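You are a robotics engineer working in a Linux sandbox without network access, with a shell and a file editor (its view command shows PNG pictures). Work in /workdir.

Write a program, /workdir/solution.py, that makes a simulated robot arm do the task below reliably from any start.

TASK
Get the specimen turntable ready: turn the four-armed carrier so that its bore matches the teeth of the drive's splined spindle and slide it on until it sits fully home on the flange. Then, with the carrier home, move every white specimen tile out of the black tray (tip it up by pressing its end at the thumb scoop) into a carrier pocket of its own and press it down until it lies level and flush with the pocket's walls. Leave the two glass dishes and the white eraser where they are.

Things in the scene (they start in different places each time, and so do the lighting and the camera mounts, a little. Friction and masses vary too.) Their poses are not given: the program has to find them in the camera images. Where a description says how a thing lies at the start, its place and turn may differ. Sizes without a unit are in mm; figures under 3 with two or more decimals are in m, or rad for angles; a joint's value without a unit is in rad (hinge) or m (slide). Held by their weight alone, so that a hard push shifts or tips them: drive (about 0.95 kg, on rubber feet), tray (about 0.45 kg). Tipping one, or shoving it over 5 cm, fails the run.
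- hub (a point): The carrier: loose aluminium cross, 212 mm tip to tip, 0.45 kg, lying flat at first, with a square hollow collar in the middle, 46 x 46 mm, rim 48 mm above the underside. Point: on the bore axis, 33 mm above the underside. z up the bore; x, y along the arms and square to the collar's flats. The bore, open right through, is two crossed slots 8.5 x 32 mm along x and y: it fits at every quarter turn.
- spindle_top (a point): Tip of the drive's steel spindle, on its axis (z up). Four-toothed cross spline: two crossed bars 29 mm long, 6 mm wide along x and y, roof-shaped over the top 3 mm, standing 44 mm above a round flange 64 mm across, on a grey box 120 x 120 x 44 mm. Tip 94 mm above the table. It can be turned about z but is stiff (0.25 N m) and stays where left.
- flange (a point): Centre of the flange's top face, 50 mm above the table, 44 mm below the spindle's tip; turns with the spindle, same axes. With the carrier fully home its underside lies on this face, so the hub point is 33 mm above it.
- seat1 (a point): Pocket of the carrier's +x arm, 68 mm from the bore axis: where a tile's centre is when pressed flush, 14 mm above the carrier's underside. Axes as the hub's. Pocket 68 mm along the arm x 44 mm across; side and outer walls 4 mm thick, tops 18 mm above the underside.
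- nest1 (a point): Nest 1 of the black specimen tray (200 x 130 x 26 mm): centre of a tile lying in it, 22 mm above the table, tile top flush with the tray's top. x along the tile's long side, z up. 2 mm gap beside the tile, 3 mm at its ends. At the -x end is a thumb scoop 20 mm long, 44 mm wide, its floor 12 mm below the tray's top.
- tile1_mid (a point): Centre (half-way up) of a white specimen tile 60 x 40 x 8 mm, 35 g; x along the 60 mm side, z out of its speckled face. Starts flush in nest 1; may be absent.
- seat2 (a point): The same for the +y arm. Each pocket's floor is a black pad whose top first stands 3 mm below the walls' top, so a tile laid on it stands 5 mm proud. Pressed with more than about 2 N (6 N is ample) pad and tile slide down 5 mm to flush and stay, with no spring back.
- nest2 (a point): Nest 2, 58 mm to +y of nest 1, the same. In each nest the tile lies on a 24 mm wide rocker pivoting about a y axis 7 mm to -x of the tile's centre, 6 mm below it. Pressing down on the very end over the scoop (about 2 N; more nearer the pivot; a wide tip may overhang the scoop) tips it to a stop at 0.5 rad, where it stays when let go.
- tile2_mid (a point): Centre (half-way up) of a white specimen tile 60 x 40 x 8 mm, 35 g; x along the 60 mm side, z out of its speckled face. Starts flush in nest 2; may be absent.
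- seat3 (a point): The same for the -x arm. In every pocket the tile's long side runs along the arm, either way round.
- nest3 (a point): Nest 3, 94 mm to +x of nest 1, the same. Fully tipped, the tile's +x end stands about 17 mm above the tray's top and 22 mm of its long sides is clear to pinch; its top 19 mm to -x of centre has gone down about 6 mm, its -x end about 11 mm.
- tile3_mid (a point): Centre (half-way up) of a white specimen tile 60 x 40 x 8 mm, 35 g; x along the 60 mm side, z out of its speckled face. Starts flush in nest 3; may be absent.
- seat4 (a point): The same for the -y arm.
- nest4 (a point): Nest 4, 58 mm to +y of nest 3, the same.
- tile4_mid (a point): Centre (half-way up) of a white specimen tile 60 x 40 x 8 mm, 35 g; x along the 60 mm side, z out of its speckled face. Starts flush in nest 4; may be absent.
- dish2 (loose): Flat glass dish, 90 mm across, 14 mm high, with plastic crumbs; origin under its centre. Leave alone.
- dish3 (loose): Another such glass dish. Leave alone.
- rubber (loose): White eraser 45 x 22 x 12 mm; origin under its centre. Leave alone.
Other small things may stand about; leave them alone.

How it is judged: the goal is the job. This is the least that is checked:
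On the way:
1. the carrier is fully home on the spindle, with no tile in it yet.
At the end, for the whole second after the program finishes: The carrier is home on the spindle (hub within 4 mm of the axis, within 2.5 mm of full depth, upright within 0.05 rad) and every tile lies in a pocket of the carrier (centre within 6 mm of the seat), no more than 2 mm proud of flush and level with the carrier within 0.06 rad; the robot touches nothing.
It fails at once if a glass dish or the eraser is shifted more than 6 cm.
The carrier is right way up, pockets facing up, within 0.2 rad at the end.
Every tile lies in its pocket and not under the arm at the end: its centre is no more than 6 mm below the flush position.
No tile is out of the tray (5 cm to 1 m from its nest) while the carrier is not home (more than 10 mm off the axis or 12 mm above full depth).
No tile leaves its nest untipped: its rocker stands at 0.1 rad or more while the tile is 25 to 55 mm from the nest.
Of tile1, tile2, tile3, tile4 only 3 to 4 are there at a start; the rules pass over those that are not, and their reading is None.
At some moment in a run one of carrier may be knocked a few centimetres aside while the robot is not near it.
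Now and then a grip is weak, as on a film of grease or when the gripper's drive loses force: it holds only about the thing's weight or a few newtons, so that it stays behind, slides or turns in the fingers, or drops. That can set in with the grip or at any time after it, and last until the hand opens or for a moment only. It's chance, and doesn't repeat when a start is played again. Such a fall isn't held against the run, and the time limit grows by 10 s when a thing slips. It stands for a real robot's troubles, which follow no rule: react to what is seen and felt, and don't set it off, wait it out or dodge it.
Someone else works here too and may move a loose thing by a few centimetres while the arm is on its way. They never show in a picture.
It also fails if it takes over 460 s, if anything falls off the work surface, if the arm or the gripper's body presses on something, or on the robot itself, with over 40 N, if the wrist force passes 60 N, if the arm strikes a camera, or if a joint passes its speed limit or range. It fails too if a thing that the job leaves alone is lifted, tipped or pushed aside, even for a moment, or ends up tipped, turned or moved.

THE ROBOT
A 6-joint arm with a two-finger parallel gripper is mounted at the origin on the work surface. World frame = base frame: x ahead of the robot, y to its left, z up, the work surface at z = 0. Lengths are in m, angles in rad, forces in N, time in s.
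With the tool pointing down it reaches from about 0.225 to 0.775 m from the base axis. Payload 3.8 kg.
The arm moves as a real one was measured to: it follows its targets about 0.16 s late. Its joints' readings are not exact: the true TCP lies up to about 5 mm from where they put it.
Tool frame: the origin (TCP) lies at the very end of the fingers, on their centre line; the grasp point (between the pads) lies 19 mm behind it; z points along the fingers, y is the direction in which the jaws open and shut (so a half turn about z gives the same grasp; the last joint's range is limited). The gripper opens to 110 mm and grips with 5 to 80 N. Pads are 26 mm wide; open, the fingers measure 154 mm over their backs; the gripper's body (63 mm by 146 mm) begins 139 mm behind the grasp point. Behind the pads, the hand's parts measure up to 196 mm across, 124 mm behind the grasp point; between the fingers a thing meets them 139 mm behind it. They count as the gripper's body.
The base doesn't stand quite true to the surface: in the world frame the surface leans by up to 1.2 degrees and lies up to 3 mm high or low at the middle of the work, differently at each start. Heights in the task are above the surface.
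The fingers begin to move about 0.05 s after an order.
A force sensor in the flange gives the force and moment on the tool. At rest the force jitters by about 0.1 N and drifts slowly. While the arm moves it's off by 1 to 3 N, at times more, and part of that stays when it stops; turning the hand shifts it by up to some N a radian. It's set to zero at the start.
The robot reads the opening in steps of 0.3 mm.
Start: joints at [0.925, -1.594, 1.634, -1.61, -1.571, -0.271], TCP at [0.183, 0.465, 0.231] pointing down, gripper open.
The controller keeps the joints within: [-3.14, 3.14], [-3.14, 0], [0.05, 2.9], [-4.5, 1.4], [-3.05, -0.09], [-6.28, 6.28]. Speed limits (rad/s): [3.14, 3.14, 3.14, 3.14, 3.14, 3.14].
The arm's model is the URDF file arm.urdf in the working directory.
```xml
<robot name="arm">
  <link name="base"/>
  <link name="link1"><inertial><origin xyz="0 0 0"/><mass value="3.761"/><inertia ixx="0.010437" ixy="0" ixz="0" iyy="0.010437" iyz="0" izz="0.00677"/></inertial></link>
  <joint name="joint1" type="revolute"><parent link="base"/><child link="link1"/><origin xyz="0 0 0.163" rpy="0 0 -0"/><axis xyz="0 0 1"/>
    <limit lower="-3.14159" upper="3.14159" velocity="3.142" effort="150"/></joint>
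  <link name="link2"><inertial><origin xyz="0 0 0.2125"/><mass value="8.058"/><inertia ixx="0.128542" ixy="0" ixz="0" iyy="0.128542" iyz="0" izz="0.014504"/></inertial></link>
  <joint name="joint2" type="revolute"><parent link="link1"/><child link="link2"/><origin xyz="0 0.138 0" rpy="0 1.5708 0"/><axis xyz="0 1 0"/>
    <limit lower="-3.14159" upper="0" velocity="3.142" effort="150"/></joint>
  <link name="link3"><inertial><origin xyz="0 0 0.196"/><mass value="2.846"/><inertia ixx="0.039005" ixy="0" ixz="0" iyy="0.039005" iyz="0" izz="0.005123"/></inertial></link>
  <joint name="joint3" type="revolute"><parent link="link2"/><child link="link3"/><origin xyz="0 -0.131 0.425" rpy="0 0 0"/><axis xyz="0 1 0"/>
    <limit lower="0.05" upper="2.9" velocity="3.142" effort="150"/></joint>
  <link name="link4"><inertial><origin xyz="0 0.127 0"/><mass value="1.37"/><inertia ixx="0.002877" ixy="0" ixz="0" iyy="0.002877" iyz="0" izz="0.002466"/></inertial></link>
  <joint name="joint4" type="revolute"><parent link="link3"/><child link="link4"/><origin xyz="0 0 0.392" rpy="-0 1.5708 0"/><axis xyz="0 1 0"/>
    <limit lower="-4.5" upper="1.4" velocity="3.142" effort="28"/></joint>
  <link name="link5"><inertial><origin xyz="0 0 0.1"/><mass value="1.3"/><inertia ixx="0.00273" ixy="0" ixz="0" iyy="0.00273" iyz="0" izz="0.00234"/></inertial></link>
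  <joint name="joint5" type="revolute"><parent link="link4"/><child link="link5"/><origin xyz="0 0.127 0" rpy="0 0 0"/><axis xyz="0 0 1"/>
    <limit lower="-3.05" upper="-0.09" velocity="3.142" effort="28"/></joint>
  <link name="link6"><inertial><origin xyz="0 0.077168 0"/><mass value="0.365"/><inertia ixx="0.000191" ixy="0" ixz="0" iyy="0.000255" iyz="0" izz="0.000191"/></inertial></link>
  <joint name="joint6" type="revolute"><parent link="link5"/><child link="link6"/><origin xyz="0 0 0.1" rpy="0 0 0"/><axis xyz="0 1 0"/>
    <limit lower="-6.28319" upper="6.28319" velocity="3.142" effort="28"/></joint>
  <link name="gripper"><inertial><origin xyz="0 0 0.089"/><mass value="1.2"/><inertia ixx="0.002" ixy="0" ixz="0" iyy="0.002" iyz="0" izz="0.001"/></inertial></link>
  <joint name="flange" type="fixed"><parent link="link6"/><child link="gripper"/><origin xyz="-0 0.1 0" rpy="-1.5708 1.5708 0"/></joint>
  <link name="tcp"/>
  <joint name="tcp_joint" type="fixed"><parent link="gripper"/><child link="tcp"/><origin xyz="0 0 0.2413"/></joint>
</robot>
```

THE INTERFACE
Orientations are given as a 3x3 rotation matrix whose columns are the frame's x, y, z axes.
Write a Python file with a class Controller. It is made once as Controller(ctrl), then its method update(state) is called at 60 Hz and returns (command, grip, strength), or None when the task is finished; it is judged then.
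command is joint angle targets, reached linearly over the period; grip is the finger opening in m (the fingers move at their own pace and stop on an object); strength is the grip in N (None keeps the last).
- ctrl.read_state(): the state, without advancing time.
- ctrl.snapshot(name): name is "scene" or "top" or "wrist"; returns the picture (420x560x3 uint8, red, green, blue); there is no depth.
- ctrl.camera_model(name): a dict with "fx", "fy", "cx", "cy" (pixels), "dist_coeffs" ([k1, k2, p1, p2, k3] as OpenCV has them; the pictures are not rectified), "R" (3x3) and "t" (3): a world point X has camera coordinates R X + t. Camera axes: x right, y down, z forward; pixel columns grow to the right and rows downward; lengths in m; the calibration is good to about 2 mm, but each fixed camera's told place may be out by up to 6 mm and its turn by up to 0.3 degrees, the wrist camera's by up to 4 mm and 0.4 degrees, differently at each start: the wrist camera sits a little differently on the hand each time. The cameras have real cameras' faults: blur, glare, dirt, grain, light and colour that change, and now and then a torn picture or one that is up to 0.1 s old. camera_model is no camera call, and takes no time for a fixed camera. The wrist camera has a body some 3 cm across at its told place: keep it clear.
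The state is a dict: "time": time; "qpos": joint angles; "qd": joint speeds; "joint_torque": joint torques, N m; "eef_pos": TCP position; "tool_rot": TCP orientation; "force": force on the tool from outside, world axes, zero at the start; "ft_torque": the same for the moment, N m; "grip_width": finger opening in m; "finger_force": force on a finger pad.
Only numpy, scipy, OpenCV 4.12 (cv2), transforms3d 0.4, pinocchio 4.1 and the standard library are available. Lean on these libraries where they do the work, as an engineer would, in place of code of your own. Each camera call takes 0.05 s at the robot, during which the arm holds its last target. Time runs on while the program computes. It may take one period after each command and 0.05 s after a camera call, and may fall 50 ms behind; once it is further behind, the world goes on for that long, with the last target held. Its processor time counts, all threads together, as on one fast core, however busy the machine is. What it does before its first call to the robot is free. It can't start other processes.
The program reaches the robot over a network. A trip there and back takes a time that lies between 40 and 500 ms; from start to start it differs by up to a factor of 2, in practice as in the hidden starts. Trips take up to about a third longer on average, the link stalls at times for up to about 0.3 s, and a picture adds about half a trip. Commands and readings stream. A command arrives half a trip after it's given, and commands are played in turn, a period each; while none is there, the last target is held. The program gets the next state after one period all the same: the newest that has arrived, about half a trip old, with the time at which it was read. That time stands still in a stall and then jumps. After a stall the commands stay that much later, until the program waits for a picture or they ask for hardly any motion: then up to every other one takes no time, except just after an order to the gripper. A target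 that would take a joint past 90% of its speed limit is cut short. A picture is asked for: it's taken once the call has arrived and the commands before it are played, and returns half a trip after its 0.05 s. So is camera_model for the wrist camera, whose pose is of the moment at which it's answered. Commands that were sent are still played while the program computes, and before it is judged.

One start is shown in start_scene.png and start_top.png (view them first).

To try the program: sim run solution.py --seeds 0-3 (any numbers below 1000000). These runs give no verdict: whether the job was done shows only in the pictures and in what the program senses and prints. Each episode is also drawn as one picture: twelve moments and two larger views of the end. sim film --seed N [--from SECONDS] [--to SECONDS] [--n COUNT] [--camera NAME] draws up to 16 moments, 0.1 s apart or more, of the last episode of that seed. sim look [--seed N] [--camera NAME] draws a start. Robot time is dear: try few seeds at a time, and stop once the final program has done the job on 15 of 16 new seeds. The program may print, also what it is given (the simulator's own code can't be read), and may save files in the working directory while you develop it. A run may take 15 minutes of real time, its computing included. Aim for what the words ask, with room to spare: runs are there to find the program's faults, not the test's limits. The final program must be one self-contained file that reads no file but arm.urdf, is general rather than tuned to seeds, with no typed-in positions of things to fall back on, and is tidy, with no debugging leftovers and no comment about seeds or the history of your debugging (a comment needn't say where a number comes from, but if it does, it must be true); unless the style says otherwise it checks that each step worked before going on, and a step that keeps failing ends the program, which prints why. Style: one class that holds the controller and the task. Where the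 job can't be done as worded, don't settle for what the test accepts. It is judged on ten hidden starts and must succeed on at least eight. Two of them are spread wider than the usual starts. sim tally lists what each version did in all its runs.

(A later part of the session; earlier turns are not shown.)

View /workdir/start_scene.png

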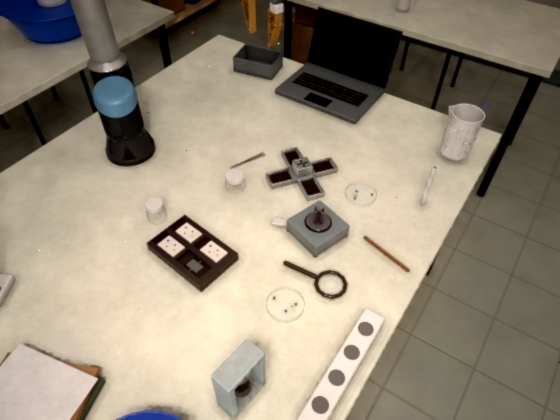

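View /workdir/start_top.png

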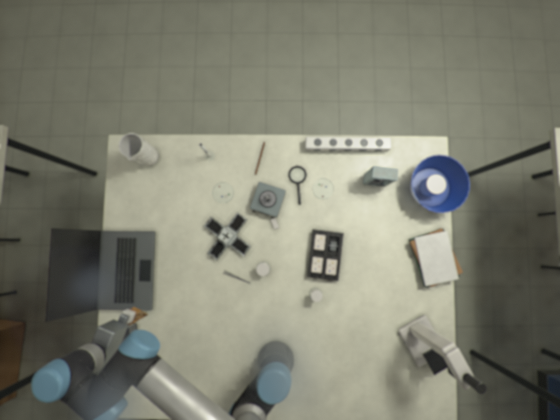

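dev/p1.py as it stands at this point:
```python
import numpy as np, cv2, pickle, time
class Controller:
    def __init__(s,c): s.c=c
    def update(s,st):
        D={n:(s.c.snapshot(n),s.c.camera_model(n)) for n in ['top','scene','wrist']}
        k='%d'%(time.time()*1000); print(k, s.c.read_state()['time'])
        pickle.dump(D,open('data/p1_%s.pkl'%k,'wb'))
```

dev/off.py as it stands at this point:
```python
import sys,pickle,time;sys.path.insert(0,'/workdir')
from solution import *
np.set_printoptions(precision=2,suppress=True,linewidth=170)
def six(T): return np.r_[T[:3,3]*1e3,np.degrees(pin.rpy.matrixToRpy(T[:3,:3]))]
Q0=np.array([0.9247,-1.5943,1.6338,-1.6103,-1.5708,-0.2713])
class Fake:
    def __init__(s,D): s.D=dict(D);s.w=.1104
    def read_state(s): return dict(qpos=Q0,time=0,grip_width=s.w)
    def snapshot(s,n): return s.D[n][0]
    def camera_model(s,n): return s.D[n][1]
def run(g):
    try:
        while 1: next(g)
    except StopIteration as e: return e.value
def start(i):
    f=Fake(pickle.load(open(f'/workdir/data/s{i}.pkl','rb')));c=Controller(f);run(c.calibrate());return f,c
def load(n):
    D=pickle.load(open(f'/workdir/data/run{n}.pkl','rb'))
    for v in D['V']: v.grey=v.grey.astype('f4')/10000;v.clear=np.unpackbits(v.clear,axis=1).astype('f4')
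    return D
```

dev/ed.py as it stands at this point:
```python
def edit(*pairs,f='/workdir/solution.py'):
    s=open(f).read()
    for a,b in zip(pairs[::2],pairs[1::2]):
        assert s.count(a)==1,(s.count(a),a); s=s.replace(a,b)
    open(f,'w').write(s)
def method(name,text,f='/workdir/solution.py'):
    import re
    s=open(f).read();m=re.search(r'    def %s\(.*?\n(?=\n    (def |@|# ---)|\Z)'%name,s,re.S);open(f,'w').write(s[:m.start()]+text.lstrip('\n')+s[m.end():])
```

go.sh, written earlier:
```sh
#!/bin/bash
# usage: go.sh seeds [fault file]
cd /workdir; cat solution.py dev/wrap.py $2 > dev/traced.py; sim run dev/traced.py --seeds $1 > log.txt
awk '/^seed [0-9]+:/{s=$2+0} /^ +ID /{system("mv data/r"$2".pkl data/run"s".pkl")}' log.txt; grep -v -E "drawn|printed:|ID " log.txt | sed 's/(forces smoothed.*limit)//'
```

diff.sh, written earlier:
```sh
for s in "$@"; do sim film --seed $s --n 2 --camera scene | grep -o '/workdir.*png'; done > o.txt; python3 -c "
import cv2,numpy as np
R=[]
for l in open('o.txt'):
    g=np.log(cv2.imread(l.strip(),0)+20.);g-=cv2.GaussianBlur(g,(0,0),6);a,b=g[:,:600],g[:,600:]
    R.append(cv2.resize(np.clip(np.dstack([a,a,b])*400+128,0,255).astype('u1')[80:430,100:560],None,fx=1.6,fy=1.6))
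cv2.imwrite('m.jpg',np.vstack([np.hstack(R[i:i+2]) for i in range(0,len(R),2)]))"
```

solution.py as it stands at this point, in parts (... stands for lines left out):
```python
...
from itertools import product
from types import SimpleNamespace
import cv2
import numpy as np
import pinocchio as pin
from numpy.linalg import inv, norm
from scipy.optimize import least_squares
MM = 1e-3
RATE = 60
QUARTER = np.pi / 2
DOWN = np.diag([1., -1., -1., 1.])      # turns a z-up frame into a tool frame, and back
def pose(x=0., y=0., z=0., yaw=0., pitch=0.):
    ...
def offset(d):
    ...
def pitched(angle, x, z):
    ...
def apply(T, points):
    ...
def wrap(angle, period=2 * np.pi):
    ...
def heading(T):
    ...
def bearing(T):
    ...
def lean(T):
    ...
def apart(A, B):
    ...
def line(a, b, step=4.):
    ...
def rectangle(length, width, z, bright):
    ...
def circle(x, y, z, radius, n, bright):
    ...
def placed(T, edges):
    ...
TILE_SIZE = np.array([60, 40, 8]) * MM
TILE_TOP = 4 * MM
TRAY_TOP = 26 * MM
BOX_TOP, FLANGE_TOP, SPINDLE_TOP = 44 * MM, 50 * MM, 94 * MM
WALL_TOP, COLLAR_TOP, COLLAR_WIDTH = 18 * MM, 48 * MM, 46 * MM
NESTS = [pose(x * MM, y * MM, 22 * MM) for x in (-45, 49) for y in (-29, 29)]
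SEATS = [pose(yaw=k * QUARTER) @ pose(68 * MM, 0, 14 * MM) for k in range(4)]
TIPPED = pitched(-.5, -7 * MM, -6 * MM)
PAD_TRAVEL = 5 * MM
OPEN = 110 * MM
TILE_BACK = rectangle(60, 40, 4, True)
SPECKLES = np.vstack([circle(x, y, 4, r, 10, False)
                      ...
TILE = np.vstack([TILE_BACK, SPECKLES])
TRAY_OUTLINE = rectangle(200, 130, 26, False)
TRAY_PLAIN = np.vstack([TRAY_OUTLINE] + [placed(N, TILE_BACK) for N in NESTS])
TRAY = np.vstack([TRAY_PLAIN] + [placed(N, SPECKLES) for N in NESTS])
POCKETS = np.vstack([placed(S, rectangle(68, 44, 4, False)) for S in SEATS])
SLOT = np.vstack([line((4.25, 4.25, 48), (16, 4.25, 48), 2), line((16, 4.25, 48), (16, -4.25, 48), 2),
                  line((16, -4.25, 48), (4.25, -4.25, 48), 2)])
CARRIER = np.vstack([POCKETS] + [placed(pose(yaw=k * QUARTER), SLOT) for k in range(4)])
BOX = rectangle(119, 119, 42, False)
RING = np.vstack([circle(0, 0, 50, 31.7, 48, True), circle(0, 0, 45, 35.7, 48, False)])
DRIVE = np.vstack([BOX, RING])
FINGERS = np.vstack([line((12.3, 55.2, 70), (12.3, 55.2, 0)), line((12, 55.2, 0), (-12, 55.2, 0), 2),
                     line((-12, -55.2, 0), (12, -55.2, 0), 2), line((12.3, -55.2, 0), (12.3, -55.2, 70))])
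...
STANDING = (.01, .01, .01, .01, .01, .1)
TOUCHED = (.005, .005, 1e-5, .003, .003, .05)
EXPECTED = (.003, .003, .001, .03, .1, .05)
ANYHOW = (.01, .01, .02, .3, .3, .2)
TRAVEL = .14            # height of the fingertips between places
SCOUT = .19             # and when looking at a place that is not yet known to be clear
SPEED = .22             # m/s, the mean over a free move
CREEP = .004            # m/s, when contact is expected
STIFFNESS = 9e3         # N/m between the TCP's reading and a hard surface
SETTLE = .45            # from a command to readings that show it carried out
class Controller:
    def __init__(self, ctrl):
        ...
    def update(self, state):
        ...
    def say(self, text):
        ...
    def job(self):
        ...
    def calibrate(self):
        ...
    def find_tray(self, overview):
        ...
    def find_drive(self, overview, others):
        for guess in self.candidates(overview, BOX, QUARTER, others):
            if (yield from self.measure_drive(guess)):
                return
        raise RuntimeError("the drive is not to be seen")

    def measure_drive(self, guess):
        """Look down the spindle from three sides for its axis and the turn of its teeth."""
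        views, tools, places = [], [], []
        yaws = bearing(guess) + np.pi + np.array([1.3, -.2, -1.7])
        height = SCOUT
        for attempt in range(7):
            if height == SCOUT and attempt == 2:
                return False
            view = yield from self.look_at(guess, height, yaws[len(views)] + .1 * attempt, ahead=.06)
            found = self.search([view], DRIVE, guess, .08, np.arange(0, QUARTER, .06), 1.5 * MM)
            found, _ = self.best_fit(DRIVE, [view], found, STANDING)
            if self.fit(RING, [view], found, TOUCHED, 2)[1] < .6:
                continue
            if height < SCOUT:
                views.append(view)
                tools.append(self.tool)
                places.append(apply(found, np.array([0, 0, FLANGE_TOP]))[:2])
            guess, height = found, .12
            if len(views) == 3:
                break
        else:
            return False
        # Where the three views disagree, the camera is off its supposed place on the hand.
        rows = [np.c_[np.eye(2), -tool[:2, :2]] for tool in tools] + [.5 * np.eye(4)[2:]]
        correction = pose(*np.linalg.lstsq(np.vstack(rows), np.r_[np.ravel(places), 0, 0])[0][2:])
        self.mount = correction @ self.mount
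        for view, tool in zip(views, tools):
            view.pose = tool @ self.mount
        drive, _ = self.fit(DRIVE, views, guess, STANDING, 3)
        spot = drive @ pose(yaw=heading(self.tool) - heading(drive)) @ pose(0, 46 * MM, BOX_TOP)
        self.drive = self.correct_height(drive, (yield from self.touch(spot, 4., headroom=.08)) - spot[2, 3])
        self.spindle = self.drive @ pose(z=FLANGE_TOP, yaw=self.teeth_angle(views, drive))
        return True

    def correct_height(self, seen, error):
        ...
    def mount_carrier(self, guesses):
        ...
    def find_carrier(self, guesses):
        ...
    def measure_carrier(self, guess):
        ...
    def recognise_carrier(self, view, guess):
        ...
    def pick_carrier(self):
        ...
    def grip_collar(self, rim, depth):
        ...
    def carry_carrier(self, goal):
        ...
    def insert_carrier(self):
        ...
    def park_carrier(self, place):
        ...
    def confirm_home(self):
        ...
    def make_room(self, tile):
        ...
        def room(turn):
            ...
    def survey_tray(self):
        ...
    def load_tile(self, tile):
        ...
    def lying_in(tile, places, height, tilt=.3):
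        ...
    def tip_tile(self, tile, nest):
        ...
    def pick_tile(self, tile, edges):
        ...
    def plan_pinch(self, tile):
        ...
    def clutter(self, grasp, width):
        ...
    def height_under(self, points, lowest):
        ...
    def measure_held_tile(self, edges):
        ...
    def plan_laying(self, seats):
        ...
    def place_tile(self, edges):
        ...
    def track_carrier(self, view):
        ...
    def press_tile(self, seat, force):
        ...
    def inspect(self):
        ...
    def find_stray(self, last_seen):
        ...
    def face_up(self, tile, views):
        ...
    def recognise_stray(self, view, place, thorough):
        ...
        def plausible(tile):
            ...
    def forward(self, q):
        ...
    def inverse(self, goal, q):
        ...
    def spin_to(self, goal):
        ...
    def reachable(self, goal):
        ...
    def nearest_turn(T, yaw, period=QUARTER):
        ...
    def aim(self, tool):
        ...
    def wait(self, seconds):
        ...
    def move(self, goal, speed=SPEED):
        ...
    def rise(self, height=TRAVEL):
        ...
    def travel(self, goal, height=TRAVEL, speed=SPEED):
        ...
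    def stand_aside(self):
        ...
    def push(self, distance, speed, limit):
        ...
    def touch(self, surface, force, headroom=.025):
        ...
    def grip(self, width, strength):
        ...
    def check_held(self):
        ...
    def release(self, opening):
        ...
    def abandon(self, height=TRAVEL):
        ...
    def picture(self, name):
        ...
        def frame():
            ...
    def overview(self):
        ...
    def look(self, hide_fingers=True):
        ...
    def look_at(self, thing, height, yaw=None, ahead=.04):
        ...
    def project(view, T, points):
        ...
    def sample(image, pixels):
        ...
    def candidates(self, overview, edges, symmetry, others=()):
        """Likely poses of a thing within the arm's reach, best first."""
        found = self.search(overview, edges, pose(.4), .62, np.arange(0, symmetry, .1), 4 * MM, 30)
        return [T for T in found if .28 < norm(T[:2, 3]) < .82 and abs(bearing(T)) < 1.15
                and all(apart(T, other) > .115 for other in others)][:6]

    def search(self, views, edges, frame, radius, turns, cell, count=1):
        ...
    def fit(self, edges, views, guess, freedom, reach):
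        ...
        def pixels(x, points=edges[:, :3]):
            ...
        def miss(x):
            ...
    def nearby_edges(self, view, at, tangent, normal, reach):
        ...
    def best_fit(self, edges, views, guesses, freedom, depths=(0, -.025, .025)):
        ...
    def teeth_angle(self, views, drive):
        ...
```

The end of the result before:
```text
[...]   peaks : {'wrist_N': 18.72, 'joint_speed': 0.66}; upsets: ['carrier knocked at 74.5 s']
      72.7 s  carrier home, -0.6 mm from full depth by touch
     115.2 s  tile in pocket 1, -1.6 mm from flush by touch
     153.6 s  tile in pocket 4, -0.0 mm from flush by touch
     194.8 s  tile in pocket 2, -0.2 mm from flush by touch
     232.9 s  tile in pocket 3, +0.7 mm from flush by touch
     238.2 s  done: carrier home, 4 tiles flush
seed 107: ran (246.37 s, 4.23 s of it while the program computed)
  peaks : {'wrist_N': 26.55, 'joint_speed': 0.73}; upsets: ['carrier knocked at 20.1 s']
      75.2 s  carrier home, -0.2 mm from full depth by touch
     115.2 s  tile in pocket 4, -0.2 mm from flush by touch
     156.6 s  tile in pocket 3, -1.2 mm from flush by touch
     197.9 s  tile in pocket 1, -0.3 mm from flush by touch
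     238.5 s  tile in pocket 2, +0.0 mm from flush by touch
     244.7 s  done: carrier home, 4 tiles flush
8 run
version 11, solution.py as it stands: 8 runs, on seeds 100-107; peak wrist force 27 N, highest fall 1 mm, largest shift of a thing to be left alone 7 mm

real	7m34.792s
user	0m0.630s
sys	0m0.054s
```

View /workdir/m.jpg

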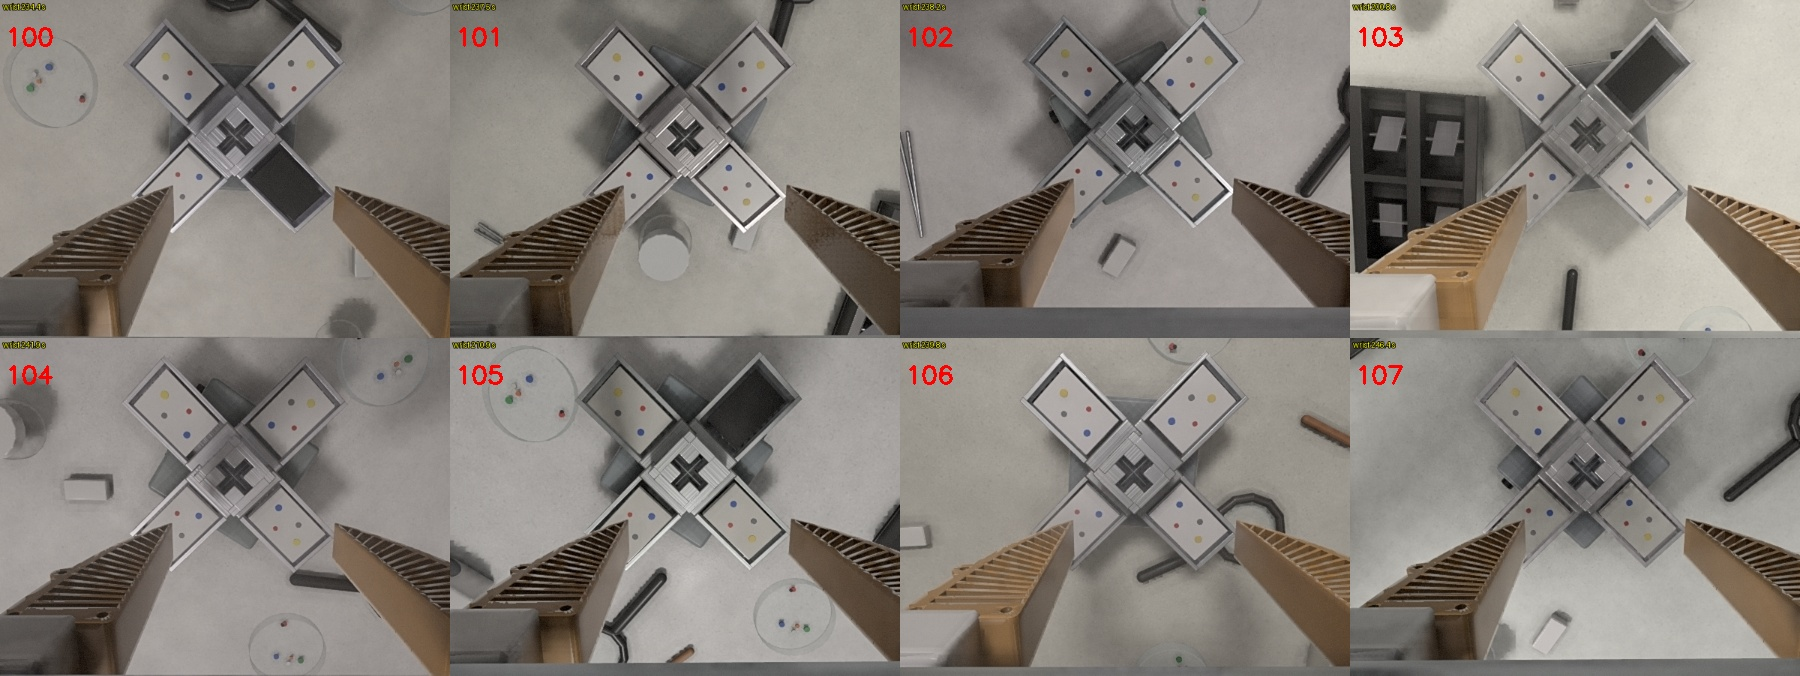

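```bash
cd /workdir; sed -i 's/R\[i:i+2\]) for i in range(0,len(R),2)/R[i:i+4]) for i in range(0,len(R),4)/; s/\[80:430,100:560\],None,fx=1.6,fy=1.6/[110:380,130:470],None,fx=1.45,fy=1.45/' dev/diff.sh; bash dev/diff.sh $(seq 100 107); sim film --seed 100 --from 10 --to 60 --n 12 --camera wrist > o.txt; cp $(grep -o '/workdir/pics.*png' o.txt) g.png; sim film --seed 103 --from 111 --to 112.4 --n 2 --camera scene > o.txt; cp $(grep -o '/workdir/pics.*png' o.txt) f.png
```

View /workdir/m.jpg

View /workdir/g.png

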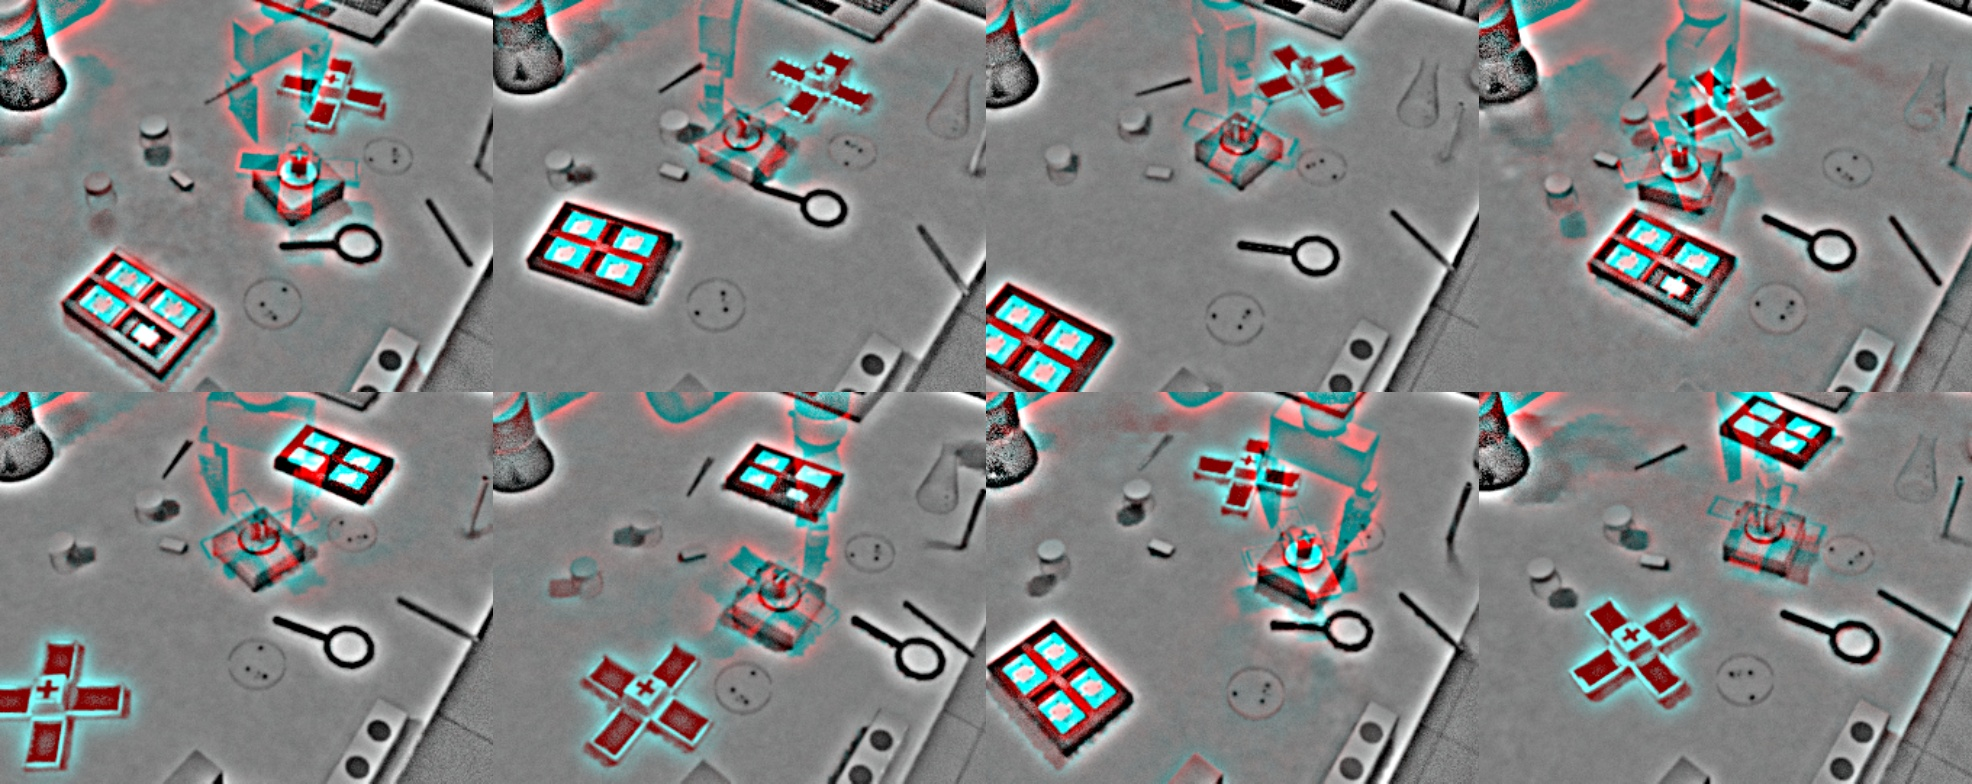

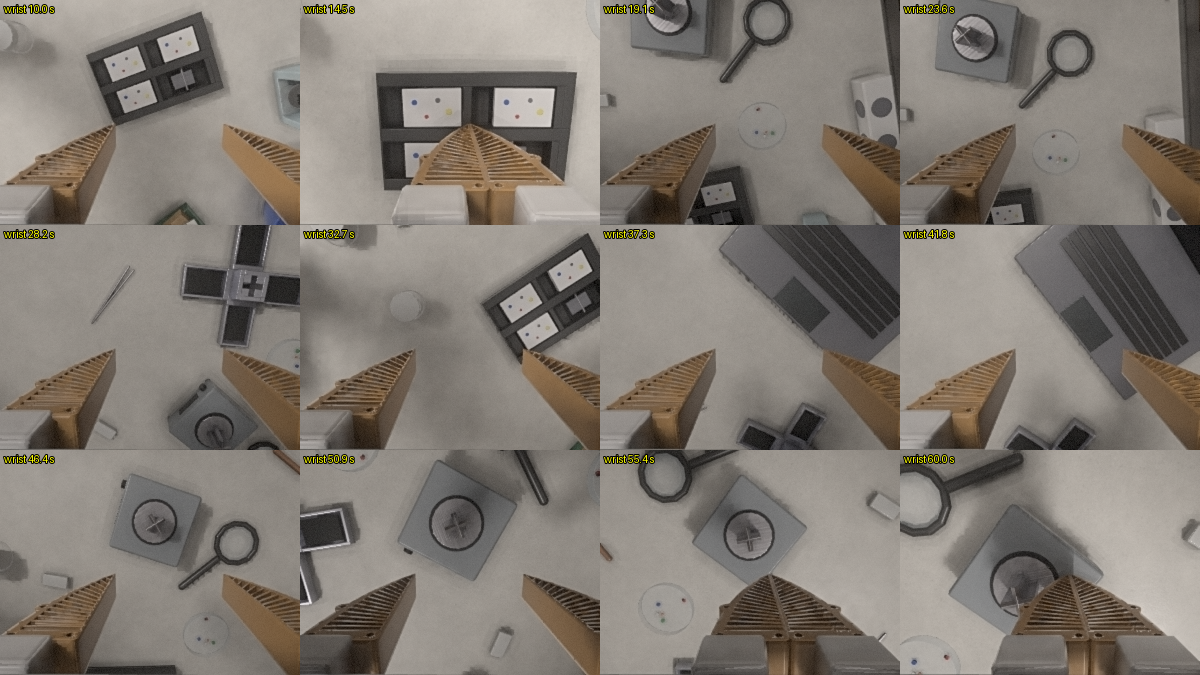

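```bash
cd /workdir; sim run dev/p1.py --seeds 100,101,16-39 > l2.txt; awk '/^seed [0-9]+:/{s=$2+0} /^ +1[0-9]{12} /{system("mv data/p1_"$1".pkl data/s"s".pkl")}' l2.txt; ls data | grep -c p1_; cat > dev/a9.py <<'E'
from off import *
f,c=start(0);D=load(24);V=[v for v in D['V'] if v.name=='wrist'];p=pose(.325,.04,0)
V=[v for v in V if (c.sample(v.clear,c.project(v,p,circle(0,0,50,35,12,1)[None,:,:3]))>.5).all()];print(len(V),[six(v.pose)[:3].round() for v in V][::2])
for z in(35,42,49,56,63,70):
  for r in(22,24,26):
    E=circle(0,0,z,r,48,True);T=c.search(V,E,p,.04,[0],1.5*MM)[0];T,q=c.fit(E,V,T,(.005,.005,.01,.001,.001,.001),5);print(z,r,six(T)[:3]+(0,0,z),round(q,2))
print(six(D['S']['drive']))
E
python3 dev/a9.py
```

```text
0
5 [array([466., -11., 413.]), array([485.,  35., 378.]), array([493.,  -6., 358.])]
35 22 [324.18  25.02  46.98] 0.25
35 24 [324.53  27.46  48.71] 0.35
35 26 [323.66  29.81  47.96] 0.8
42 22 [324.48  25.04  47.67] 0.25
42 24 [327.52  28.64  55.88] 0.38
42 26 [323.77  29.82  48.18] 0.8
49 22 [324.99  25.12  48.37] 0.25
49 24 [328.36  28.91  57.5 ] 0.4
49 26 [323.96  29.8   48.53] 0.8
56 22 [325.46  25.11  49.51] 0.26
56 24 [328.96  29.09  58.54] 0.39
56 26 [324.13  29.81  48.88] 0.81
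63 22 [325.67  25.07  51.85] 0.25
63 24 [329.46  29.21  59.45] 0.37
63 26 [324.29  29.82  49.21] 0.81
70 22 [338.35  28.04  76.87] 0.28
70 24 [329.86  29.28  60.14] 0.37
70 26 [324.75  29.84  50.09] 0.82
[482.85  -5.42   2.35   0.9   -0.95   0.72]
```

```bash
cd /workdir; cat > dev/a9.py <<'E'
from off import *
f,c=start(0)
for s,p in((3,pose(.36,.09)),(4,pose(.345,.065)),(8,pose(.315,.03)),(7,pose(.3,.05)),(6,pose(.28,-.15)),(5,pose(.31,.045))):
  D=load(s);V=[v for v in D['V'] if v.name=='wrist']
  V=[v for v in V if (c.sample(v.clear,c.project(v,p,circle(0,0,50,25,12,1)[None,:,:3]))>.5).mean()>.7]
  if not V: continue
  R=[]
  for z in(42,52,62):
   for r in(23,24,25,26,27):
    E=circle(0,0,z,r,48,True);T=c.search(V,E,p,.04,[0],1.5*MM)[0];T,q=c.fit(E,V,T,(.005,.005,.02,.001,.001,.001),5);R.append((round(float(q),2),r,six(inv(D['S']['drive'])@T)[2].round(1)+z))
  print(s,len(V),np.ptp([v.pose[:2,3] for v in V],axis=0),np.array(sorted(R)[-7::3]).tolist())
E
python3 dev/a9.py; cat > dev/a10.py <<'E'
from off import *
R2=np.vstack([circle(0,0,50,29,40,True),circle(0,0,45,39,40,False)]);I=[]
for i in [100,101]+list(range(16,40))+[0,2]:
    f,c=start(i);ov=c.overview();C=[c.candidates(ov,E,s)[0] for E,s in((TRAY_PLAIN,np.pi),(POCKETS,QUARTER))]
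    im=cv2.cvtColor((np.clip(ov[0].grey/1.2,0,1)*255).astype('u1'),8)
    px=lambda T:tuple(c.project(ov[0],T,np.array([0,0,.04])).astype(int))
    for T in C: cv2.circle(im,px(T),3,(0,255,0),-1)
    for V,E,col in((ov,BOX,(0,0,255)),(ov[:1],BOX,(255,0,0))):
        for k,T in enumerate(c.candidates(V,E,QUARTER,C)[:2]): cv2.circle(im,px(T),(7 if col[0] else 4) if k==0 else 1,col,2)
    I.append(im[150:325,140:410])
    if i==100: cv2.imwrite('f.jpg',np.hstack([f.D[n][0][...,::-1] for n in('top','scene')]))
cv2.imwrite('m.jpg',np.vstack([np.hstack(I[i:i+7]) for i in range(0,28,7)]))
E
python3 dev/a10.py
```

View /workdir/m.jpg

View /workdir/f.jpg

```text
3 5 [0.04 0.02] [[0.86, 27.0, 44.1], [0.91, 25.0, 53.7], [0.93, 26.0, 49.0]]
4 3 [0. 0.] [[0.72, 26.0, 40.3], [0.72, 27.0, 32.5], [0.73, 27.0, 29.3]]
8 3 [0.01 0.04] [[0.87, 27.0, 42.4], [0.93, 25.0, 51.4], [0.94, 26.0, 47.5]]
7 1 [0. 0.] [[0.73, 27.0, 37.5], [0.79, 25.0, 60.8], [0.85, 24.0, 70.3]]
6 5 [0.02 0.02] [[0.6, 25.0, 33.9], [0.63, 24.0, 51.2], [0.75, 23.0, 56.1]]
```

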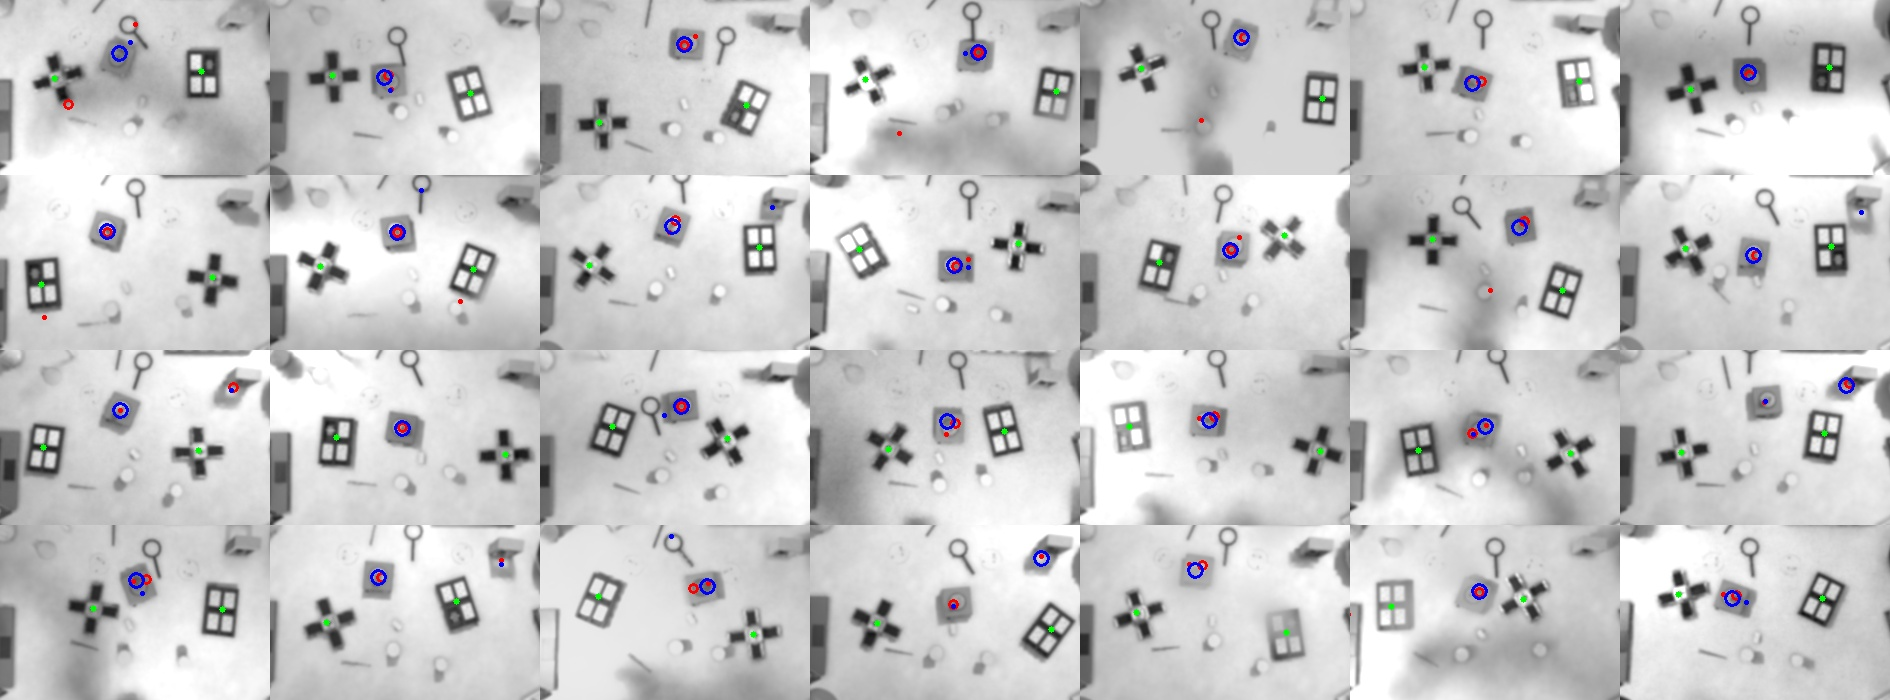

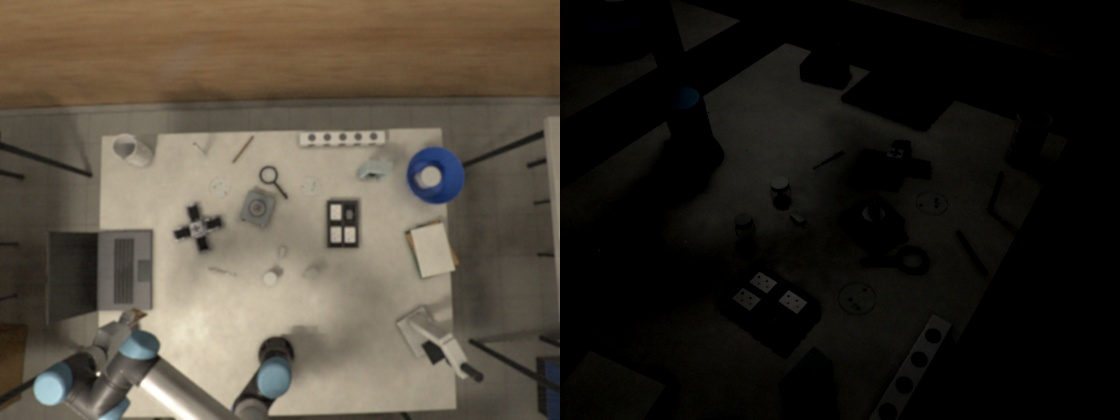

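```bash
cd /workdir/dev; python3 - <<'E'
from ed import *
edit('''        for guess in self.candidates(overview, BOX, QUARTER, others):
            if (yield from self.measure_drive(guess)):
                return
''','''        for views in (overview[:1], overview):
            for guess in self.candidates(views, BOX, QUARTER, others)[:4]:
                if (yield from self.measure_drive(guess)):
                    return
''','DRIVE, guess, .08,','DRIVE, guess, .13,',' for other in others)][:6]',' for other in others)]')
E
cat > f_jar.py <<'E'
Traced=Controller
class Controller(Traced):
    def mount_carrier(s,g):
        for x,y in((-.2,-.03),(-.1,.08),(-.1,-.16)): yield from s.look_at(pose(x,y)@s.drive,.12,np.pi,.06)
        raise RuntimeError('[dev] end')
E
./go.sh 101 dev/f_jar.py; cat > a9.py <<'E'
from off import *
f,c=start(0);D=load(101);V=D['V'][-7:];d=D['S']['drive'];p=pose(-.11,-.04)@d
for r in(22,23,24,25,26,27):
    E=circle(0,0,50,r,48,True);T=c.search(V,E,p,.06,[0],1.5*MM)[0];T,q=c.fit(E,V,T,(.005,.005,.02,.001,.001,.001),8);print(r,q,six(inv(c.fit(DRIVE,V,d,STANDING,5)[0])@T),apart(T,d))
cv2.imwrite('/workdir/m.jpg',np.hstack([v.grey*200 for v in V[:4]])[::4*1//4,::1])
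E
python3 a9.py
```

View /workdir/m.jpg

```text
seed 101: ran (44.44 s, 1.57 s of it while the program computed)
  peaks : {'wrist_N': 19.14, 'joint_speed': 0.76}; upsets: ['carrier knocked at 34.5 s']
      42.9 s  giving up: [dev] end
1 run
Error:   File arm.urdf does not exist
         at line 58 in /project/urdfdom/urdf_parser/src/model.cpp
Traceback (most recent call last):
  File "/workdir/dev/a9.py", line 2, in <module>
    f,c=start(0);D=load(101);V=D['V'][-7:];d=D['S']['drive'];p=pose(-.11,-.04)@d
        ~~~~~^^^
  File "/workdir/dev/off.py", line 16, in start
    f=Fake(pickle.load(open(f'/workdir/data/s{i}.pkl','rb')));c=Controller(f);run(c.calibrate());return f,c
                                                                ~~~~~~~~~~^^^
  File "/workdir/solution.py", line 133, in __init__
    self.model = pin.buildModelFromUrdf("arm.urdf")
                 ~~~~~~~~~~~~~~~~~~~~~~^^^^^^^^^^^^
ValueError: The file arm.urdf does not contain a valid URDF model.
```

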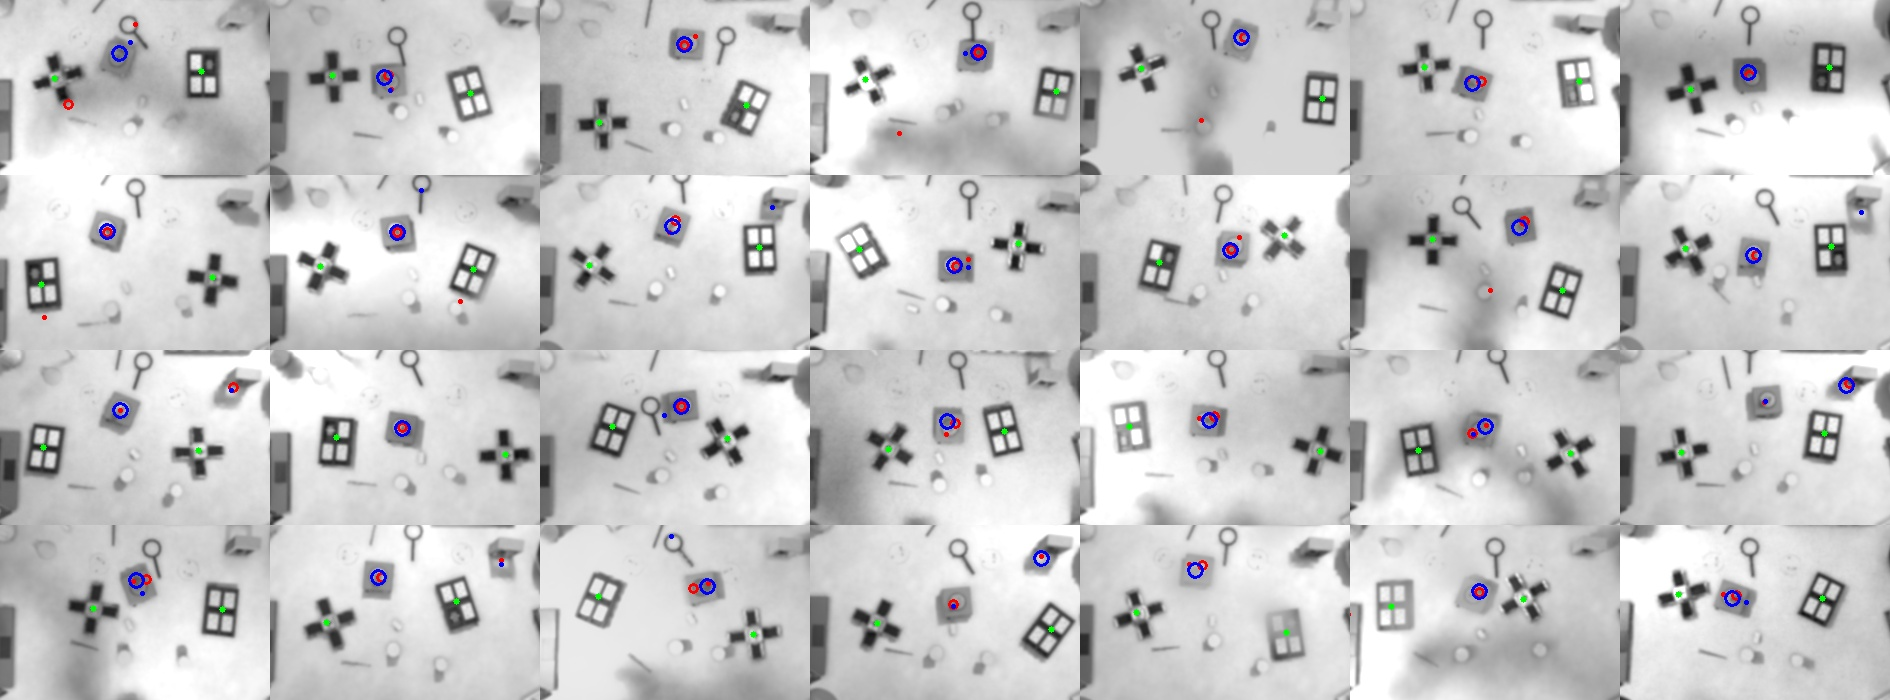

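```bash
cd /workdir; cat >> dev/a9.py <<'E'
for s in(101,1,5,8,12,2,3,4,6,7,10,51,11,13,37,56,24,54,18):
    D=load(s);V=[v for v in D['V'] if any(n=='RING' for n,_,_ in v.fits)][:4];d=D['S']['drive'];E=circle(0,0,56,24,48,True)
    print(s,[(round(float(q),2),round(apart(T,d)*1e3),round((T[2,3]-d[2,3])*1e3)) for T,q in [c.fit(E,V[-3:],T,STANDING,5) for T in c.search(V[-3:],E,d,.14,[0],1.5*MM,6)] if apart(T,d)>.075])
E
python3 dev/a9.py
```

View /workdir/m.jpg

```text
22 0.23659305993690852 [-31.26 124.52  -1.44   0.1   -0.02   0.05] 0.12828214082999564
23 0.2197452229299363 [-31.77 123.08   7.22   0.1   -0.02   0.05] 0.127206305300553
24 0.25471698113207547 [-34.32 126.31   1.51   0.1   -0.02   0.05] 0.13085530284351538
25 0.8207547169811321 [-34.96 126.64  -0.65   0.11  -0.02   0.05] 0.13129723414812555
26 0.8359621451104101 [-34.94 126.71  -0.83   0.1   -0.02   0.05] 0.13135324959046688
27 0.807570977917981 [-35.   127.    -1.41   0.09  -0.02   0.05] 0.1316380157317105
101 [(0.81, 126, 3), (0.18, 90, 2), (0.17, 99, -7), (0.07, 89, 5), (0.17, 92, -6)]
1 [(0.29, 110, -7), (0.12, 81, 2), (0.18, 83, -2), (0.24, 94, 5), (0.17, 121, -1), (0.16, 95, 3)]
5 [(0.14, 86, -7), (0.22, 79, 3), (0.11, 91, 4), (0.13, 81, -4), (0.18, 94, -4), (0.15, 95, -3)]
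8 [(0.18, 83, -5), (0.1, 80, 0), (0.14, 99, 3), (0.11, 112, -7), (0.16, 97, -9), (0.12, 97, 0)]
12 [(0.23, 82, -1), (0.24, 85, -2), (0.11, 82, 2), (0.17, 92, -11), (0.17, 83, -8)]
2 [(0.18, 84, -2), (0.2, 101, -4), (0.07, 101, 4), (0.13, 80, 3)]
3 [(0.17, 97, -8), (0.15, 110, -1), (0.15, 91, -10), (0.74, 154, 11), (0.14, 100, 0), (0.2, 110, -2)]
4 [(0.22, 159, -8), (0.19, 133, -8), (0.16, 100, -14), (0.14, 80, 0), (0.05, 124, 1)]
6 [(0.22, 94, 0), (0.09, 80, -2), (0.49, 147, 16), (0.06, 88, -4), (0.11, 81, -1), (0.11, 166, 0)]
7 [(0.15, 99, 6), (0.2, 146, 2), (0.12, 98, 6), (0.14, 102, -4), (0.06, 106, -1)]
10 [(0.14, 101, -4), (0.16, 94, -2), (0.12, 89, -6), (0.19, 82, -7), (0.14, 92, -5), (0.09, 90, 3)]
51 [(0.21, 95, -2), (0.21, 95, 9), (0.15, 99, 1), (0.09, 101, -3), (0.08, 96, 1), (0.1, 81, -5)]
11 [(0.97, 163, -2), (0.15, 82, -7), (0.21, 95, 2), (0.13, 91, 2), (0.21, 80, -4), (0.12, 92, -5)]
13 [(0.15, 86, -1), (0.12, 82, -2), (0.07, 102, 3), (0.12, 127, -5)]
37 [(0.16, 83, -6), (0.15, 102, 6), (0.14, 82, 0), (0.06, 97, -6), (0.21, 89, 3), (0.08, 80, -3)]
56 [(0.83, 127, 5), (0.15, 96, -1), (0.14, 96, -2), (0.22, 95, -7), (0.14, 88, -2)]
24 [(0.12, 86, -2), (0.08, 99, -5), (0.11, 80, -4), (0.14, 103, -3), (0.07, 119, -3)]
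54 [(0.17, 98, -1), (0.25, 78, 6), (0.15, 107, 2), (0.11, 95, 5), (0.18, 98, -9), (0.1, 145, -8)]
18 [(0.24, 82, -4), (0.21, 89, -8), (0.09, 79, -1), (0.11, 81, -4), (0.08, 79, 4)]
[ WARN:0@0.826] global loadsave.cpp:1063 imwrite_ Unsupported depth image for selected encoder is fallbacked to CV_8U.
```

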